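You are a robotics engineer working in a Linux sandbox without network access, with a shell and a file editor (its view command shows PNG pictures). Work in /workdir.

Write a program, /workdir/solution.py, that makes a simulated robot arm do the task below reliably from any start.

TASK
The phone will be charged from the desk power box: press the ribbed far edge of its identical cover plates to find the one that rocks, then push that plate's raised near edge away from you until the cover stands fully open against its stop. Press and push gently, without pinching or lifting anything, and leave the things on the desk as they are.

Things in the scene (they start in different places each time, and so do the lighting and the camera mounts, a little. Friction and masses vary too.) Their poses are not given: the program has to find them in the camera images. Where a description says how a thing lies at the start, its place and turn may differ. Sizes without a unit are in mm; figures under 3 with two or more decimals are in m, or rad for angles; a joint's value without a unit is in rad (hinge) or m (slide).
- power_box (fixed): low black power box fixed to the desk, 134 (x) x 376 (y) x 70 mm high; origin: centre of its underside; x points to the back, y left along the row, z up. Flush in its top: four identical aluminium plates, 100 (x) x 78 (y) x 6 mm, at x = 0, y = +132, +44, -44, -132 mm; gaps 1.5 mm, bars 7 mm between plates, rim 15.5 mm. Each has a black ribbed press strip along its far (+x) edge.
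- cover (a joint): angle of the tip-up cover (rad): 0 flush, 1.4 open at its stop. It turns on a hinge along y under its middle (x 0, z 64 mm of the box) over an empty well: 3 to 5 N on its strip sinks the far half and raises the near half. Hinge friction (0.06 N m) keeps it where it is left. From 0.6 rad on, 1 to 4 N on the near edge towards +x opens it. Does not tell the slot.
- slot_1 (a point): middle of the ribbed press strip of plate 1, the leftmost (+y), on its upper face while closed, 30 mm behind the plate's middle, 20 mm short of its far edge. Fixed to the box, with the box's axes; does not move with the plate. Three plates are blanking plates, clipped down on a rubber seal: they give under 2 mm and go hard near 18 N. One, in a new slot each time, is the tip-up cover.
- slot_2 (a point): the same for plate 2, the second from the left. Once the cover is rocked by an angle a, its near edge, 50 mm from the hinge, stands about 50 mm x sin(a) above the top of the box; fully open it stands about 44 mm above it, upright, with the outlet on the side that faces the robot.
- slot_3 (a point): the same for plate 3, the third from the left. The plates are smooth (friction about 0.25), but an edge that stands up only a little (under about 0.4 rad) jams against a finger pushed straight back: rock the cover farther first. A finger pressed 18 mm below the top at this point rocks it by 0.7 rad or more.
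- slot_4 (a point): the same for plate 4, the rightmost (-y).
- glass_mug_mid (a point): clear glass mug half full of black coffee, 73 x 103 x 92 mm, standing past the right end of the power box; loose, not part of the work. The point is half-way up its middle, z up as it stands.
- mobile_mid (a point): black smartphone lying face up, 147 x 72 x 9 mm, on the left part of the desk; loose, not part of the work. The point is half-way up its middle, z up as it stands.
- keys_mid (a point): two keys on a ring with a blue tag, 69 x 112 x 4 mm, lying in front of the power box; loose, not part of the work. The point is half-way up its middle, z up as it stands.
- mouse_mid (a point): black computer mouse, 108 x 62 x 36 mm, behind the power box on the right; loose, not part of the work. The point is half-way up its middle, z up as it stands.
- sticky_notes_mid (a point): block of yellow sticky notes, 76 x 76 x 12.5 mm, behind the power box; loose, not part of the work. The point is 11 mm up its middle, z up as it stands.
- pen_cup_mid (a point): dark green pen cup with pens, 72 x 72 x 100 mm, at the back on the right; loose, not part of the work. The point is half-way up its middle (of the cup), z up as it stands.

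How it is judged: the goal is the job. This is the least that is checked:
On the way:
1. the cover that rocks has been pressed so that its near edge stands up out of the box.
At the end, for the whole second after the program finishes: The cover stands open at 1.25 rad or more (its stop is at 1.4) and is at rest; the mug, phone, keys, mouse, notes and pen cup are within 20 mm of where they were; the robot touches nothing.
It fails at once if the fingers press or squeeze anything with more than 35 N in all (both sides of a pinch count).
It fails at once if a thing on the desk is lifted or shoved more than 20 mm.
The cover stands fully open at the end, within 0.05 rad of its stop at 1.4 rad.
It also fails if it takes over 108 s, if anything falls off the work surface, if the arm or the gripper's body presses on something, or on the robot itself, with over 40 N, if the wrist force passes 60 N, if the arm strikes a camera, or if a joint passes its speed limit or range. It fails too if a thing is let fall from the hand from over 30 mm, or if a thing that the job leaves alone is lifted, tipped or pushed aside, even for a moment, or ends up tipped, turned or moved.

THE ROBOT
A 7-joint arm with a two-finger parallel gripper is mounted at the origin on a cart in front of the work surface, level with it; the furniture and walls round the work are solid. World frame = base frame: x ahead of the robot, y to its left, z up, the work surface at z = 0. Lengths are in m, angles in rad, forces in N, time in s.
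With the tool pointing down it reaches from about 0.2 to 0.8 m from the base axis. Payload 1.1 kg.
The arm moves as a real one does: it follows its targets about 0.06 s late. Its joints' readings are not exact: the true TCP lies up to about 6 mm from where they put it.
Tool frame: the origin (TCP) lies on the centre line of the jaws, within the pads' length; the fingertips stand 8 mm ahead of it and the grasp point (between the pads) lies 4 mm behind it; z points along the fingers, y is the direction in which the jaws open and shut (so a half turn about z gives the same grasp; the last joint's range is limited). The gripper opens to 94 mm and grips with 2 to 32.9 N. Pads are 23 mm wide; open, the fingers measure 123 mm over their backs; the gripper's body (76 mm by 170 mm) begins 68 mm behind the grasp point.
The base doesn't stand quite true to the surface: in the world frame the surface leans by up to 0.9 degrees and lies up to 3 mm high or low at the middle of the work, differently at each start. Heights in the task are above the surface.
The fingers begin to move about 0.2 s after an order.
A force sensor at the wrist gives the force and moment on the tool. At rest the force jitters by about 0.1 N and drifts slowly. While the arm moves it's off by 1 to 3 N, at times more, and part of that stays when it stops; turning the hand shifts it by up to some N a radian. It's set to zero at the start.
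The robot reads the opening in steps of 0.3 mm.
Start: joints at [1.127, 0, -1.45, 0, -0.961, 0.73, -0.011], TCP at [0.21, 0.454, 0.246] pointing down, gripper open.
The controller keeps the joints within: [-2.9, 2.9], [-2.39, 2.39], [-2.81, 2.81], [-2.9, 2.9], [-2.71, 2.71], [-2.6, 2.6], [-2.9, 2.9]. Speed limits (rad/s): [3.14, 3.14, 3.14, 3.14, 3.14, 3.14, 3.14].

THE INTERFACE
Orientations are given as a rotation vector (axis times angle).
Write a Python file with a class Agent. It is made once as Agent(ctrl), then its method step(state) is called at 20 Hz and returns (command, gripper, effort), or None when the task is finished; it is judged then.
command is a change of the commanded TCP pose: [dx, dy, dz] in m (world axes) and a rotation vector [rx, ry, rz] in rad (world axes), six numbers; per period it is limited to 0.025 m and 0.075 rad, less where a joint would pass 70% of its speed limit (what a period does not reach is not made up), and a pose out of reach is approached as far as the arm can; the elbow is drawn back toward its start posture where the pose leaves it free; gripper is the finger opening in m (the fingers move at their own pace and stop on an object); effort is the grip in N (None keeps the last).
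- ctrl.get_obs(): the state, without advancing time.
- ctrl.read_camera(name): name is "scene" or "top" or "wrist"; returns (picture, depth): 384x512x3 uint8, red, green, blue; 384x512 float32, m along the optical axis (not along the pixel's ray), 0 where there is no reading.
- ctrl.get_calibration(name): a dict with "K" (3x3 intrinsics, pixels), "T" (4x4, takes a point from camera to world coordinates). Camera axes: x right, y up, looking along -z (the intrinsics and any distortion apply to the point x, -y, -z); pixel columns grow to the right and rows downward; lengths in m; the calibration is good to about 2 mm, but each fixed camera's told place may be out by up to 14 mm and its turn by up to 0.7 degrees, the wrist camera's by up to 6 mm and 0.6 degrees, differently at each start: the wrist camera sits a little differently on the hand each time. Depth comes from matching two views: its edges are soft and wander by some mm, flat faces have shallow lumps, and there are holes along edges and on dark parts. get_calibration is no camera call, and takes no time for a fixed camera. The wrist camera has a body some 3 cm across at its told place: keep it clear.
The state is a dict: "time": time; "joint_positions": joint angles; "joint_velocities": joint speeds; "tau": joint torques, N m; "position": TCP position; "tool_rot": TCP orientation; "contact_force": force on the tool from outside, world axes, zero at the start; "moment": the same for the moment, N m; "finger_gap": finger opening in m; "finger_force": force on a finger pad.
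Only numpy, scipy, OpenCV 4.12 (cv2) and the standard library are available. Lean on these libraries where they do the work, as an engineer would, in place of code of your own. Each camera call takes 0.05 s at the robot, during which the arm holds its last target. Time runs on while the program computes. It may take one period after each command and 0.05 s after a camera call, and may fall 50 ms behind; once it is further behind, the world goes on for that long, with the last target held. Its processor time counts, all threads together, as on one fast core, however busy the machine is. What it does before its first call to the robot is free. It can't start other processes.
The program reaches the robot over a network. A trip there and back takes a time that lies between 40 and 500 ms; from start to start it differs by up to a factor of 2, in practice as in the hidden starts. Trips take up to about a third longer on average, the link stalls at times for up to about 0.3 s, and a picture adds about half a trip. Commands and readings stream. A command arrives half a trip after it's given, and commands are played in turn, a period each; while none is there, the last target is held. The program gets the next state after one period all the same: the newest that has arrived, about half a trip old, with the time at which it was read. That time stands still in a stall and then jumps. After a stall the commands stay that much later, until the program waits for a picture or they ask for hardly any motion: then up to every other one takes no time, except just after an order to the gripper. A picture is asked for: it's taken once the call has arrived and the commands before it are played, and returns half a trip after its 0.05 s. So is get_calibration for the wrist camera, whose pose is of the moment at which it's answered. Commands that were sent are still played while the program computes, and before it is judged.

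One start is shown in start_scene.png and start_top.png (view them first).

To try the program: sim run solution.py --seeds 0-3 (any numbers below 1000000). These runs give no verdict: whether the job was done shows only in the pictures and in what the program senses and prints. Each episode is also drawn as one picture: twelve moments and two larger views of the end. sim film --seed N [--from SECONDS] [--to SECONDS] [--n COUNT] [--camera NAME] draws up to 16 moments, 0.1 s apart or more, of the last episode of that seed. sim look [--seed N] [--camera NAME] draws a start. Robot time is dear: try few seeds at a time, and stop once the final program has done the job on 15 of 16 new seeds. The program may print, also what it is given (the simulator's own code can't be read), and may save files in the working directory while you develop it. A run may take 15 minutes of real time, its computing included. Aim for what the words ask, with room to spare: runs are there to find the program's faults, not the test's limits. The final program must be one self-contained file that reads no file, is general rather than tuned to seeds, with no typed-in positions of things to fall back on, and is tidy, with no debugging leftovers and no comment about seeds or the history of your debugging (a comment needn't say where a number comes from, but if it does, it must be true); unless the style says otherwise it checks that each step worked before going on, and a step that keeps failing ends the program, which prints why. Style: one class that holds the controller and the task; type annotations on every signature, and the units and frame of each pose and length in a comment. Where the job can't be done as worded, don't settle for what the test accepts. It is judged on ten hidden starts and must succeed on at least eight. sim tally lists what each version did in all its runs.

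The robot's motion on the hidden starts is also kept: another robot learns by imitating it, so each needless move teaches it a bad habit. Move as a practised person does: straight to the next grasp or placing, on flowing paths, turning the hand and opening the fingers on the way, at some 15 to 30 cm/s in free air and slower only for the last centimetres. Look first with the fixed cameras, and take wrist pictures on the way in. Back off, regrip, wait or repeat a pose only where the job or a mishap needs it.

View /workdir/start_scene.png

View /workdir/start_top.png

```bash
cd /workdir; ls -la; sim --help; sim run --help; sim film --help; sim look --help; nproc; python3 -V
```

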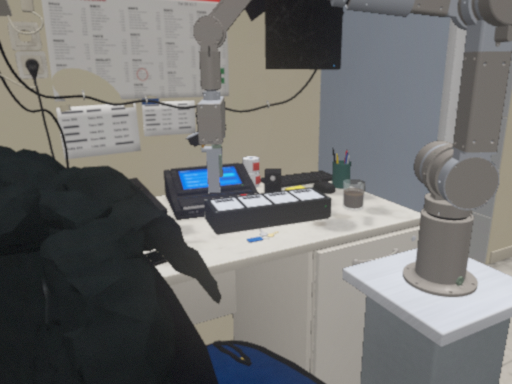

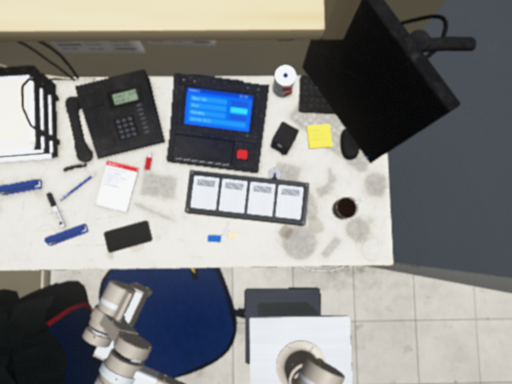

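```text
total 516
drwxr-xr-x  3 agent agent   4096 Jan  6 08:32 .
drwxr-xr-x 23 root  root    4096 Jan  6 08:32 ..
drwxr-xr-x  2 agent agent   4096 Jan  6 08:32 pics
-rw-r--r--  1 agent agent 254041 Jan  1  1970 start_scene.png
-rw-r--r--  1 agent agent 257055 Jan  1  1970 start_top.png
usage: sim [-h] {run,look,film,tally} ...

positional arguments:
  {run,look,film,tally}

options:
  -h, --help            show this help message and exit
usage: sim run [-h] [--seeds SEEDS] [--film] program

positional arguments:
  program

options:
  -h, --help     show this help message and exit
  --seeds SEEDS
  --film
usage: sim film [-h] [--seed SEED] [--from START] [--to STOP] [--n N]
                [--camera CAMERA]

options:
  -h, --help       show this help message and exit
  --seed SEED
  --from START
  --to STOP
  --n N
  --camera CAMERA
usage: sim look [-h] [--seed SEED] [--camera CAMERA]

options:
  -h, --help       show this help message and exit
  --seed SEED
  --camera CAMERA
4
Python 3.13.15
```

```bash
cd /workdir; mkdir -p data; cat > probe.py <<'E'
import numpy as np, pickle, time, os
class Agent:
    def __init__(s, ctrl):
        s.c=ctrl; d={}
        d['obs']=ctrl.get_obs()
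        for n in ('top','scene','wrist'):
            d[n]=ctrl.read_camera(n); d[n+'_cal']=ctrl.get_calibration(n); print(n, ctrl.get_obs()['time'])
        print(d['obs']); 
        for n in ('top','scene','wrist'): print(d[n+'_cal'])
        k=len(os.listdir('/workdir/data'))
        pickle.dump(d,open(f'/workdir/data/p{k}_{int(abs(d["top_cal"]["T"][0,3])*1e6)}.pkl','wb'))
    def step(s,st): return None
E
sim run probe.py --seeds 0-3; ls data pics
```

```text
seed 0: ran (4.47 s)
  peaks (forces smoothed over 0.04 s; joint_speed as a share of its limit): {'wrist_N': 0.02, 'joint_speed': 0.0}
  printed:
    top 0.575
    scene 1.4917
    wrist 2.85
    {'time': 0.0, 'joint_positions': array([ 1.12748548e+00,  9.75747062e-04, -1.45148860e+00,  1.02463530e-04,
           -9.61323568e-01,  7.29550883e-01, -1.04683511e-02]), 'joint_velocities': array([-2.48980548e-03, -1.07986423e-03, -1.82106381e-03, -5.91528258e-05,
            8.04158787e-04,  3.58555011e-03,  4.83399431e-04]), 'tau': array([-5.48189903e-02, -1.58565985e+01,  2.05393214e+01, -4.64788643e-01,
            1.32351460e+00,  1.62975082e-02,  8.65352267e-03]), 'position': array([0.20949019, 0.45354433, 0.24569298]), 'tool_rot': array([ 1.69178633e+00, -2.64533950e+00,  1.31732302e-03]), 'contact_force': array([0., 0., 0.]), 'moment': array([-0.00399485, -0.00258402, -0.00600889]), 'finger_force': 0.0, 'finger_gap': 0.09385199999999999}
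    {'K': array([[428.43342448,   0.        , 252.69631304],
           [  0.        , 428.43342448, 193.79288601],
           [  0.        ,   0.        ,   1.        ]]), 'T': array([[-0.00304762,  0.99151461, -0.12995956,  0.38686053],
           [-0.99997116, -0.00392585, -0.00650205,  0.15950133],
           [-0.00695708,  0.12993599,  0.99149798,  1.3804283 ],
           [ 0.        ,  0.        ,  0.        ,  1.        ]])}
    {'K': array([[431.50434073,   0.        , 262.93512352],
           [  0.        , 431.50434073, 190.90513268],
           [  0.        ,   0.        ,   1.        ]]), 'T': array([[-0.49103131,  0.26215255, -0.83076127, -0.59937727],
           [-0.87035213, -0.18823109,  0.45503431,  0.73984818],
           [-0.0370867 ,  0.94649094,  0.32059239,  0.49619569],
           [ 0.        ,  0.        ,  0.        ,  1.        ]])}
    {'K': array([[394.40603567,   0.        , 255.39928123],
           [  0.        , 394.40603567, 187.87823623],
           [  0.        ,   0.        ,   1.        ]]), 'T': array([[ 9.07635982e-01,  4.04085033e-01,  1.13631909e-01,
             2.47095990e-01],
           [-4.19758167e-01,  8.73697024e-01,  2.45879221e-01,
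             5.16268588e-01],
           [ 7.62520937e-05, -2.70866750e-01,  9.62616849e-01,
             3.91269235e-01],
           [ 0.00000000e+00,  0.00000000e+00,  0.00000000e+00,
             1.00000000e+00]])}
seed 1: ran (3.96 s)
  peaks (forces smoothed over 0.04 s; joint_speed as a share of its limit): {'wrist_N': 0.02, 'joint_speed': 0.0}
  printed:
    top 0.475
    scene 1.275
    wrist 2.4417
    {'time': 0.0, 'joint_positions': array([ 1.12751215e+00,  9.85116443e-04, -1.45152538e+00,  8.66086321e-05,
           -9.61318370e-01,  7.29613513e-01, -1.05087892e-02]), 'joint_velocities': array([-2.00687789e-03, -8.44993141e-05,  2.46250570e-03,  2.18249048e-03,
            1.82786404e-03,  1.83519579e-03,  1.22857420e-03]), 'tau': array([-2.00494790e-01, -1.55562817e+01,  1.57982741e+01, -4.75343594e-01,
            1.37079252e+00, -1.01227162e-03,  8.59447269e-03]), 'position': array([0.20947144, 0.45352156, 0.24567048]), 'tool_rot': array([ 1.69182974e+00, -2.64521731e+00,  1.42440671e-03]), 'contact_force': array([0., 0., 0.]), 'moment': array([ 0.00592964, -0.01356674,  0.00401386]), 'finger_force': 0.0, 'finger_gap': 0.09385199999999999}
    {'K': array([[428.43342448,   0.        , 252.69631304],
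           [  0.        , 428.43342448, 193.79288601],
           [  0.        ,   0.        ,   1.        ]]), 'T': array([[-1.89242752e-02,  9.95379026e-01, -9.41406732e-02,
             3.93369064e-01],
           [-9.99820838e-01, -1.88020740e-02,  2.18497067e-03,
             1.64478366e-01],
           [ 4.04834074e-04,  9.41651558e-02,  9.95556507e-01,
             1.36861247e+00],
           [ 0.00000000e+00,  0.00000000e+00,  0.00000000e+00,
             1.00000000e+00]])}
    {'K': array([[431.50434073,   0.        , 262.93512352],
           [  0.        , 431.50434073, 190.90513268],
           [  0.        ,   0.        ,   1.        ]]), 'T': array([[-0.46347457,  0.28481332, -0.8390904 , -0.57379099],
           [-0.88610745, -0.15133765,  0.43807591,  0.76509168],
           [-0.00221611,  0.9465613 ,  0.32251635,  0.49659482],
           [ 0.        ,  0.        ,  0.        ,  1.        ]])}
    {'K': array([[394.40603567,   0.        , 255.39928123],
           [  0.        , 394.40603567, 187.87823623],
           [  0.        ,   0.        ,   1.        ]]), 'T': array([[ 9.07638960e-01,  4.04076748e-01,  1.13637580e-01,
             2.47095495e-01],
           [-4.19751728e-01,  8.73698077e-01,  2.45886471e-01,
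             5.16263226e-01],
           [ 7.20702223e-05, -2.70875712e-01,  9.62614328e-01,
             3.91263457e-01],
           [ 0.00000000e+00,  0.00000000e+00,  0.00000000e+00,
             1.00000000e+00]])}
seed 2: ran (4.48 s)
  peaks (forces smoothed over 0.04 s; joint_speed as a share of its limit): {'wrist_N': 0.02, 'joint_speed': 0.0}
  printed:
    top 0.575
    scene 1.425
    wrist 2.9
    {'time': 0.0, 'joint_positions': array([ 1.12753137e+00,  9.97252626e-04, -1.45150498e+00,  9.92764360e-05,
           -9.61339899e-01,  7.29618679e-01, -1.04951085e-02]), 'joint_velocities': array([ 0.0015624 ,  0.00079186,  0.00185865, -0.00167512,  0.00066965,
            0.00025653,  0.00046998]), 'tau': array([-1.90895831e-02, -2.06746197e+01,  2.05324398e+01, -4.59487753e-01,
            1.31784068e+00,  2.17361001e-02, -1.45117480e-03]), 'position': array([0.20945699, 0.45352496, 0.24567279]), 'tool_rot': array([ 1.69182705e+00, -2.64519258e+00,  1.42302906e-03]), 'contact_force': array([0., 0., 0.]), 'moment': array([ 0.00149336,  0.00779095, -0.00424324]), 'finger_force': 0.0, 'finger_gap': 0.09385199999999999}
    {'K': array([[428.43342448,   0.        , 252.69631304],
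           [  0.        , 428.43342448, 193.79288601],
           [  0.        ,   0.        ,   1.        ]]), 'T': array([[-0.03044907,  0.99063443, -0.13310249,  0.36596431],
           [-0.99935196, -0.03272983, -0.01498066,  0.13739284],
           [-0.01919678,  0.13256009,  0.99098905,  1.40343734],
           [ 0.        ,  0.        ,  0.        ,  1.        ]])}
    {'K': array([[431.50434073,   0.        , 262.93512352],
           [  0.        , 431.50434073, 190.90513268],
           [  0.        ,   0.        ,   1.        ]]), 'T': array([[-0.47147337,  0.27740978, -0.8371121 , -0.60803029],
           [-0.88176535, -0.16361601,  0.44240216,  0.74501473],
           [-0.01423825,  0.94671728,  0.32175092,  0.49151634],
           [ 0.        ,  0.        ,  0.        ,  1.        ]])}
    {'K': array([[394.40603567,   0.        , 255.39928123],
           [  0.        , 394.40603567, 187.87823623],
           [  0.        ,   0.        ,   1.        ]]), 'T': array([[ 9.07635253e-01,  4.04086632e-01,  1.13632044e-01,
             2.47117091e-01],
           [-4.19759742e-01,  8.73695851e-01,  2.45880701e-01,
             5.16268216e-01],
           [ 7.72587266e-05, -2.70868150e-01,  9.62616455e-01,
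             3.91257838e-01],
           [ 0.00000000e+00,  0.00000000e+00,  0.00000000e+00,
             1.00000000e+00]])}
seed 3: ran (4.48 s)
  peaks (forces smoothed over 0.04 s; joint_speed as a share of its limit): {'wrist_N': 0.01, 'joint_speed': 0.0}
  printed:
    top 0.575
    scene 1.4583
    wrist 2.925
    {'time': 0.0, 'joint_positions': array([ 1.12750217e+00,  9.93315772e-04, -1.45153511e+00,  8.79831906e-05,
           -9.61289471e-01,  7.29591802e-01, -1.04883241e-02]), 'joint_velocities': array([ 1.43522883e-04,  1.28198783e-03, -5.37716703e-04, -1.27610409e-03,
            1.77854834e-04, -1.04420829e-03,  8.13350826e-05]), 'tau': array([ 2.06680614e-01, -1.59138218e+01,  1.57709785e+01, -4.23915245e-01,
            1.31759465e+00,  2.69253770e-02,  1.02925647e-02]), 'position': array([0.20948152, 0.45353238, 0.24566386]), 'tool_rot': array([ 1.69180423e+00, -2.64526569e+00,  1.39542273e-03]), 'contact_force': array([0., 0., 0.]), 'moment': array([-0.00394643, -0.00548625, -0.00838943]), 'finger_force': 0.0, 'finger_gap': 0.09385199999999999}
    {'K': array([[428.43342448,   0.        , 252.69631304],
           [  0.        , 428.43342448, 193.79288601],
           [  0.        ,   0.        ,   1.        ]]), 'T': array([[-0.01210037,  0.99163802, -0.12848197,  0.36321084],
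           [-0.99991856, -0.01252121, -0.00246827,  0.14605074],
           [-0.00405638,  0.12844164,  0.99170877,  1.39289334],
           [ 0.        ,  0.        ,  0.        ,  1.        ]])}
    {'K': array([[431.50434073,   0.        , 262.93512352],
           [  0.        , 431.50434073, 190.90513268],
           [  0.        ,   0.        ,   1.        ]]), 'T': array([[-0.45466317,  0.26941498, -0.84893873, -0.60179691],
           [-0.89054726, -0.12211619,  0.43819312,  0.76150353],
           [ 0.01438663,  0.95525034,  0.2954485 ,  0.47705496],
           [ 0.        ,  0.        ,  0.        ,  1.        ]])}
    {'K': array([[394.40603567,   0.        , 255.39928123],
           [  0.        , 394.40603567, 187.87823623],
           [  0.        ,   0.        ,   1.        ]]), 'T': array([[ 9.07630650e-01,  4.04097410e-01,  1.13630485e-01,
             2.47109070e-01],
           [-4.19769694e-01,  8.73688123e-01,  2.45891169e-01,
             5.16262159e-01],
           [ 8.63788804e-05, -2.70876996e-01,  9.62613965e-01,
             3.91258616e-01],
           [ 0.00000000e+00,  0.00000000e+00,  0.00000000e+00,
             1.00000000e+00]])}
4 run
data:
p0_393369.pkl
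p1_363210.pkl
p2_365964.pkl
p3_386860.pkl

pics:
```

```bash
cd /workdir; cat > v.py <<'E'
import pickle,glob,numpy as np,cv2
rows=[]
def cloud(d,cal):
    K,T=cal['K'],cal['T']; v,u=np.indices(d.shape)
    p=np.stack([(u-K[0,2])/K[0,0]*d,-(v-K[1,2])/K[1,1]*d,-d],-1)
    return p@T[:3,:3].T+T[:3,3]
if __name__=='__main__':
  for f in sorted(glob.glob('data/p*.pkl')):
    d=pickle.load(open(f,'rb')); im,dep=d['top']; P=cloud(dep,d['top_cal'])
    h=cv2.applyColorMap(np.clip((P[...,2]+.02)/.14*255,0,255).astype(np.uint8),cv2.COLORMAP_JET); h[dep==0]=0
    c=lambda a:cv2.resize(a[110:290,140:400],None,fx=3,fy=3,interpolation=cv2.INTER_CUBIC)
    rows.append(np.hstack([c(im[...,::-1]),c(h)]))
  cv2.imwrite('a.png',np.vstack(rows))
  cv2.imwrite('b.png',np.hstack([d['wrist'][0][...,::-1],d['scene'][0][...,::-1]]))
E
python3 v.py; ls pics
```

View /workdir/a.png

View /workdir/b.png

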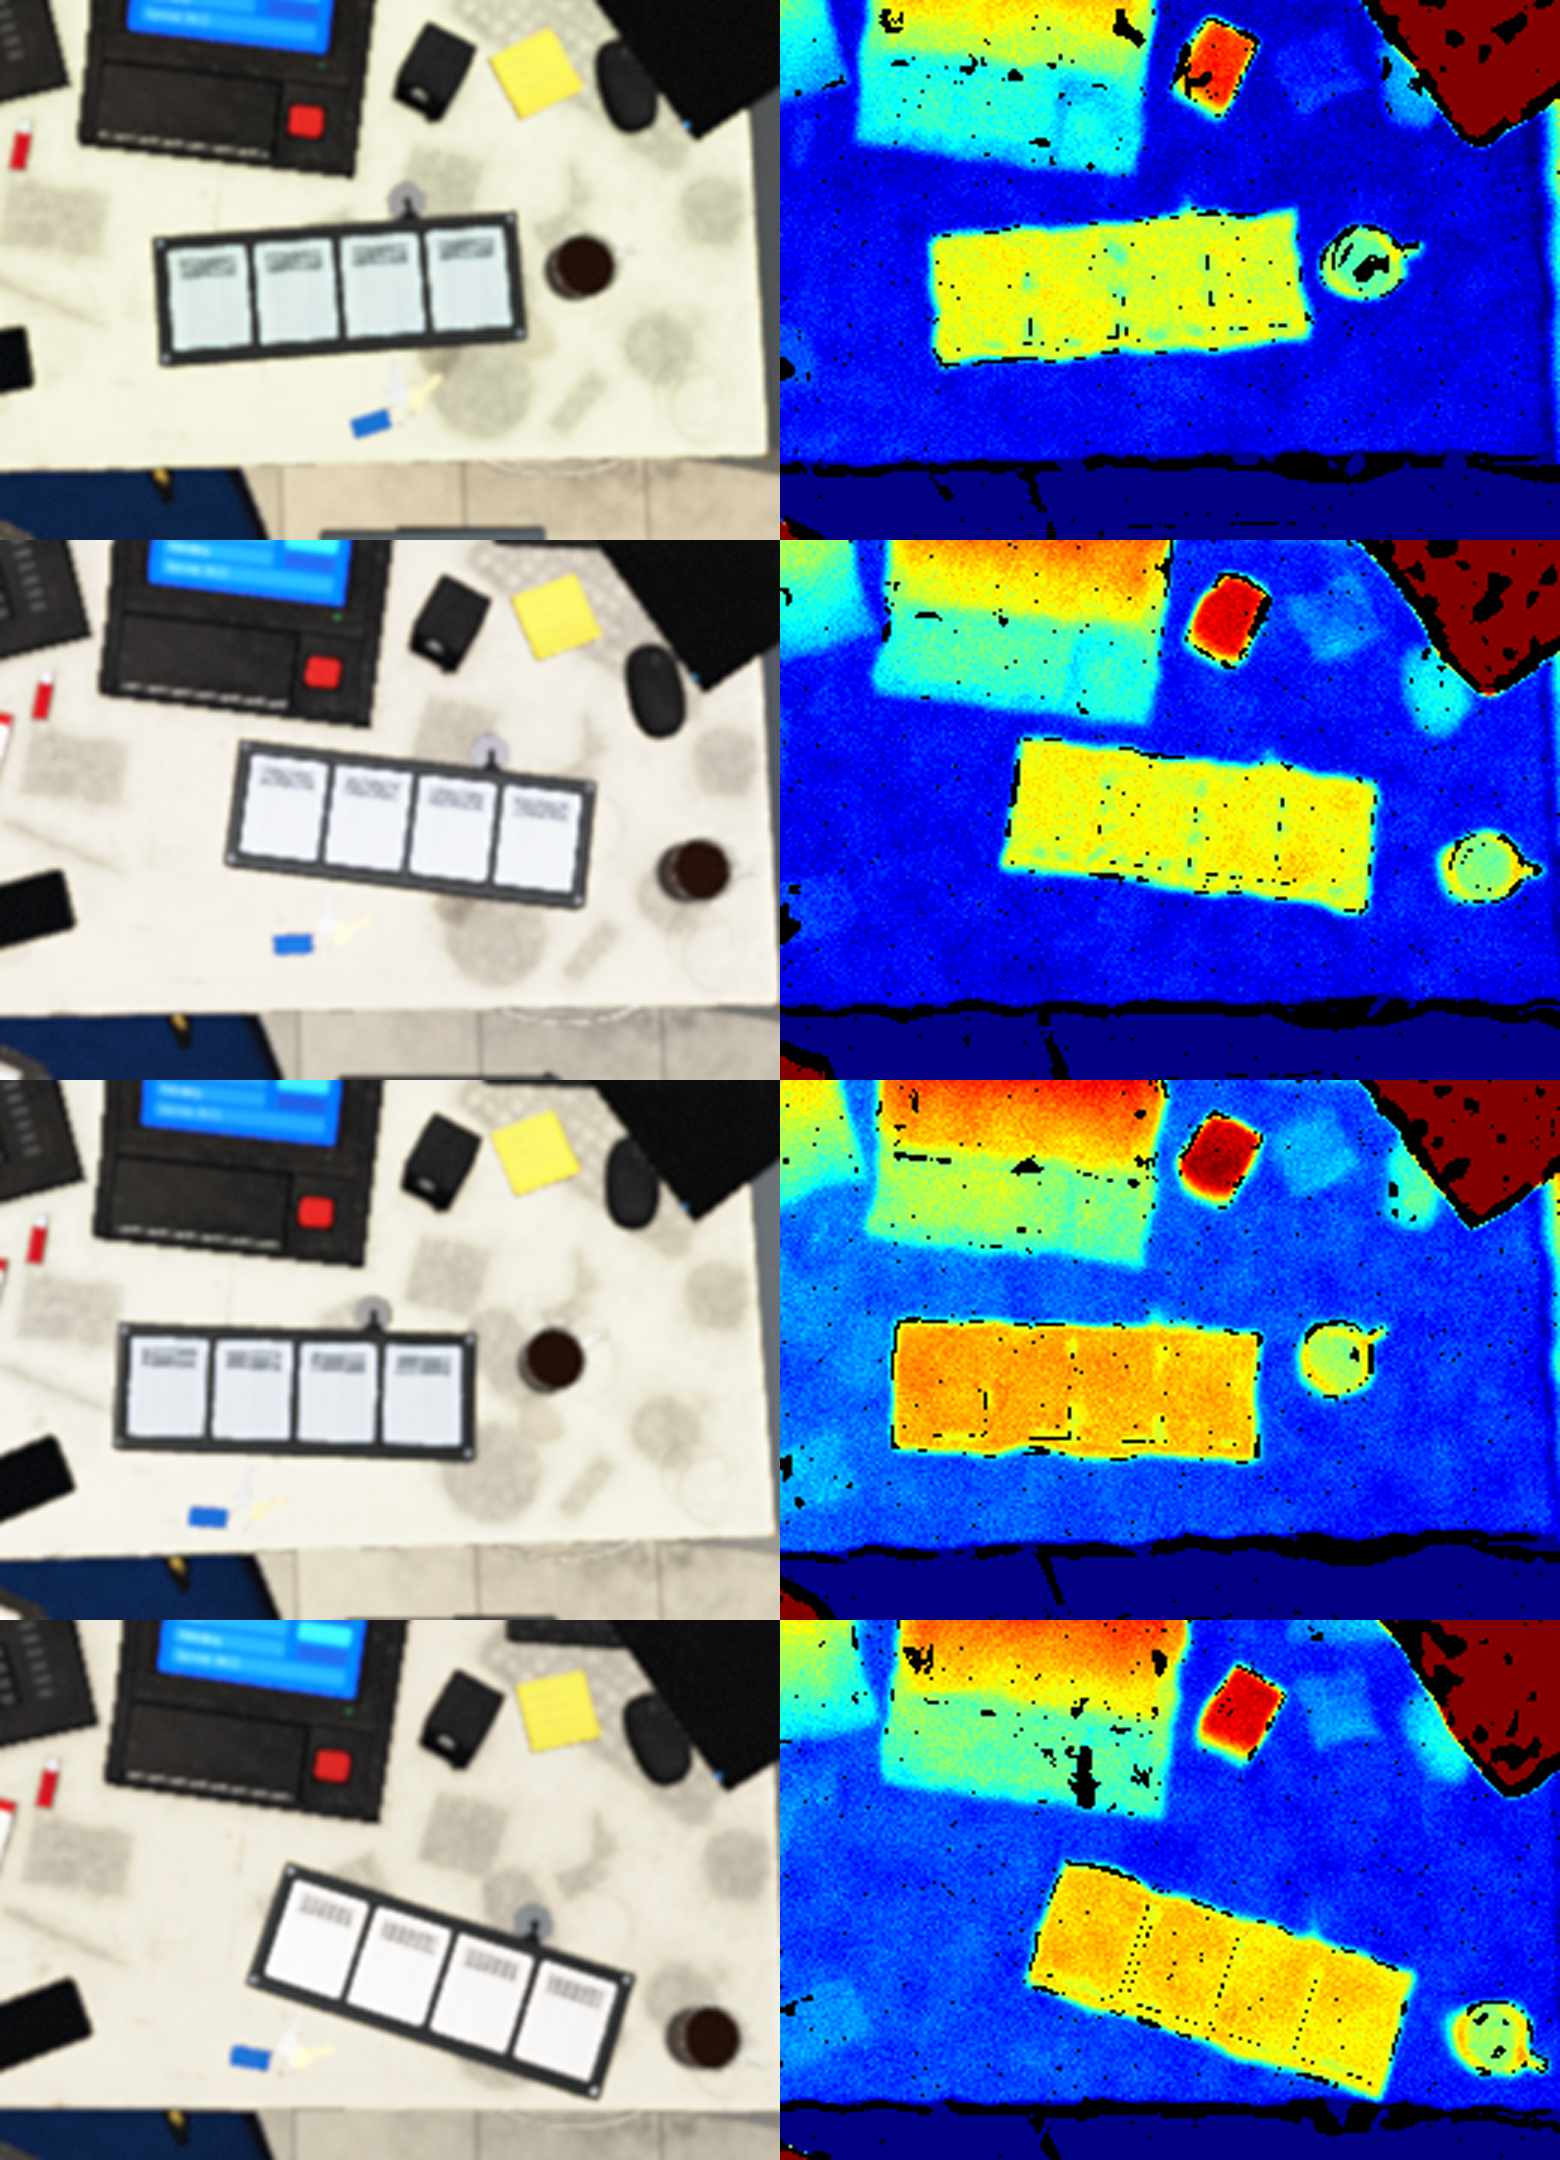

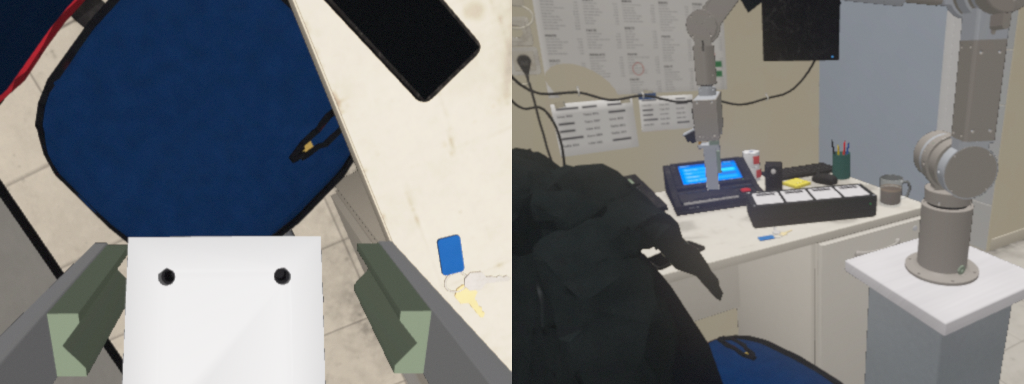

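```bash
cd /workdir; cat > v2.py <<'E'
from v import *
from scipy.spatial.transform import Rotation as R
np.set_printoptions(precision=4,suppress=True)
d=pickle.load(open(sorted(glob.glob('data/p*.pkl'))[0],'rb'))
im,dep=d['wrist']; P=cloud(dep,d['wrist_cal']); Rt=R.from_rotvec(d['obs']['tool_rot']).as_matrix()
Q=(P-d['obs']['position'])@Rt
T=np.eye(4);T[:3,:3]=Rt;T[:3,3]=d['obs']['position'];print(np.linalg.inv(T)@d['wrist_cal']['T'])
for u,v in [(225,245),(225,300),(225,370),(140,245),(310,245),(110,255),(70,330),(370,255),(410,330),(30,350),(480,350),(200,150)]: print(u,v,dep[v,u],Q[v,u],P[v,u])
h=cv2.applyColorMap(np.clip(dep/.5*255,0,255).astype(np.uint8),cv2.COLORMAP_JET)
im2,dep2=d['top'];P=cloud(dep2,d['top_cal']);h2=cv2.applyColorMap(np.clip((P[...,2])/.7*255,0,255).astype(np.uint8),cv2.COLORMAP_JET)
for u,v in [(372,150),(360,120),(320,60),(440,100),(380,20),(285,138),(215,100),(250,195),(345,200)]: print(u,v,P[v,u])
im3,dep3=d['scene'];P=cloud(dep3,d['scene_cal'])
for u,v in [(270,62),(335,62),(300,30),(20,170),(100,180),(170,250),(210,290)]: print(u,v,P[v,u])
cv2.imwrite('b.png',np.vstack([np.hstack([im[...,::-1],h]),np.hstack([im2[...,::-1],h2])]))
E
python3 v2.py
```

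View /workdir/b.png

```text
[[ 0.0004 -0.9631 -0.2691 -0.0725]
 [-1.     -0.0004  0.0001 -0.0078]
 [-0.0002  0.2691 -0.9631 -0.1457]
 [ 0.      0.      0.      1.    ]]
225 245 0.05533247 [-0.0499 -0.0036 -0.0946] [0.2337 0.4974 0.3402]
225 300 0.054106783 [-0.0431 -0.0037 -0.0978] [0.2309 0.4913 0.3433]
225 370 0.05298669 [-0.0346 -0.0037 -0.1013] [0.2275 0.4836 0.3469]
140 245 0.054708872 [-0.0501  0.0082 -0.0952] [0.2231 0.5026 0.3407]
310 245 1.2403809 [ 0.4344 -0.1795  1.0005] [ 0.1894 -0.0178 -0.7541]
110 255 0.055071164 [-0.0486  0.0125 -0.0952] [0.2186 0.5031 0.3408]
70 330 0.12669905 [ 0.0056  0.0517 -0.036 ] [0.1602 0.4702 0.2817]
370 255 0.14898744 [-0.0079 -0.0511 -0.0091] [0.2592 0.4393 0.2547]
410 330 0.1139248 [-0.0023 -0.0525 -0.0471] [0.2581 0.4336 0.2927]
30 350 0.116714224 [ 0.0051  0.0589 -0.0462] [0.1539 0.4736 0.2919]
480 350 0.45547658 [ 0.2305 -0.2672  0.2425] [0.3551 0.1318 0.0035]
200 150 0.6795045 [0.0475 0.0875 0.5263] [ 0.1096  0.4463 -0.2805]
372 150 [ 0.5637 -0.0879  0.4879]
360 120 [ 0.6192 -0.057   0.5208]
320 60 [0.7363 0.0236 0.5445]
440 100 [ 0.5696 -0.0927  0.8032]
380 20 [ 0.6846 -0.0171  0.8024]
285 138 [0.6809 0.061  0.0969]
215 100 [0.8069 0.2721 0.0833]
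250 195 [0.5144 0.17   0.0511]
345 200 [ 0.4926 -0.1206  0.0608]
270 62 [ 0.9541 -0.0647  0.4303]
335 62 [ 0.6674 -0.1602  0.4378]
300 30 [ 0.6971 -0.0358  0.5391]
20 170 [-0.0826  0.7887  0.3751]
100 180 [-0.1006  0.7154  0.3586]
170 250 [-0.0499  0.6332  0.2337]
210 290 [ 0.8702  0.2529 -0.4416]
```

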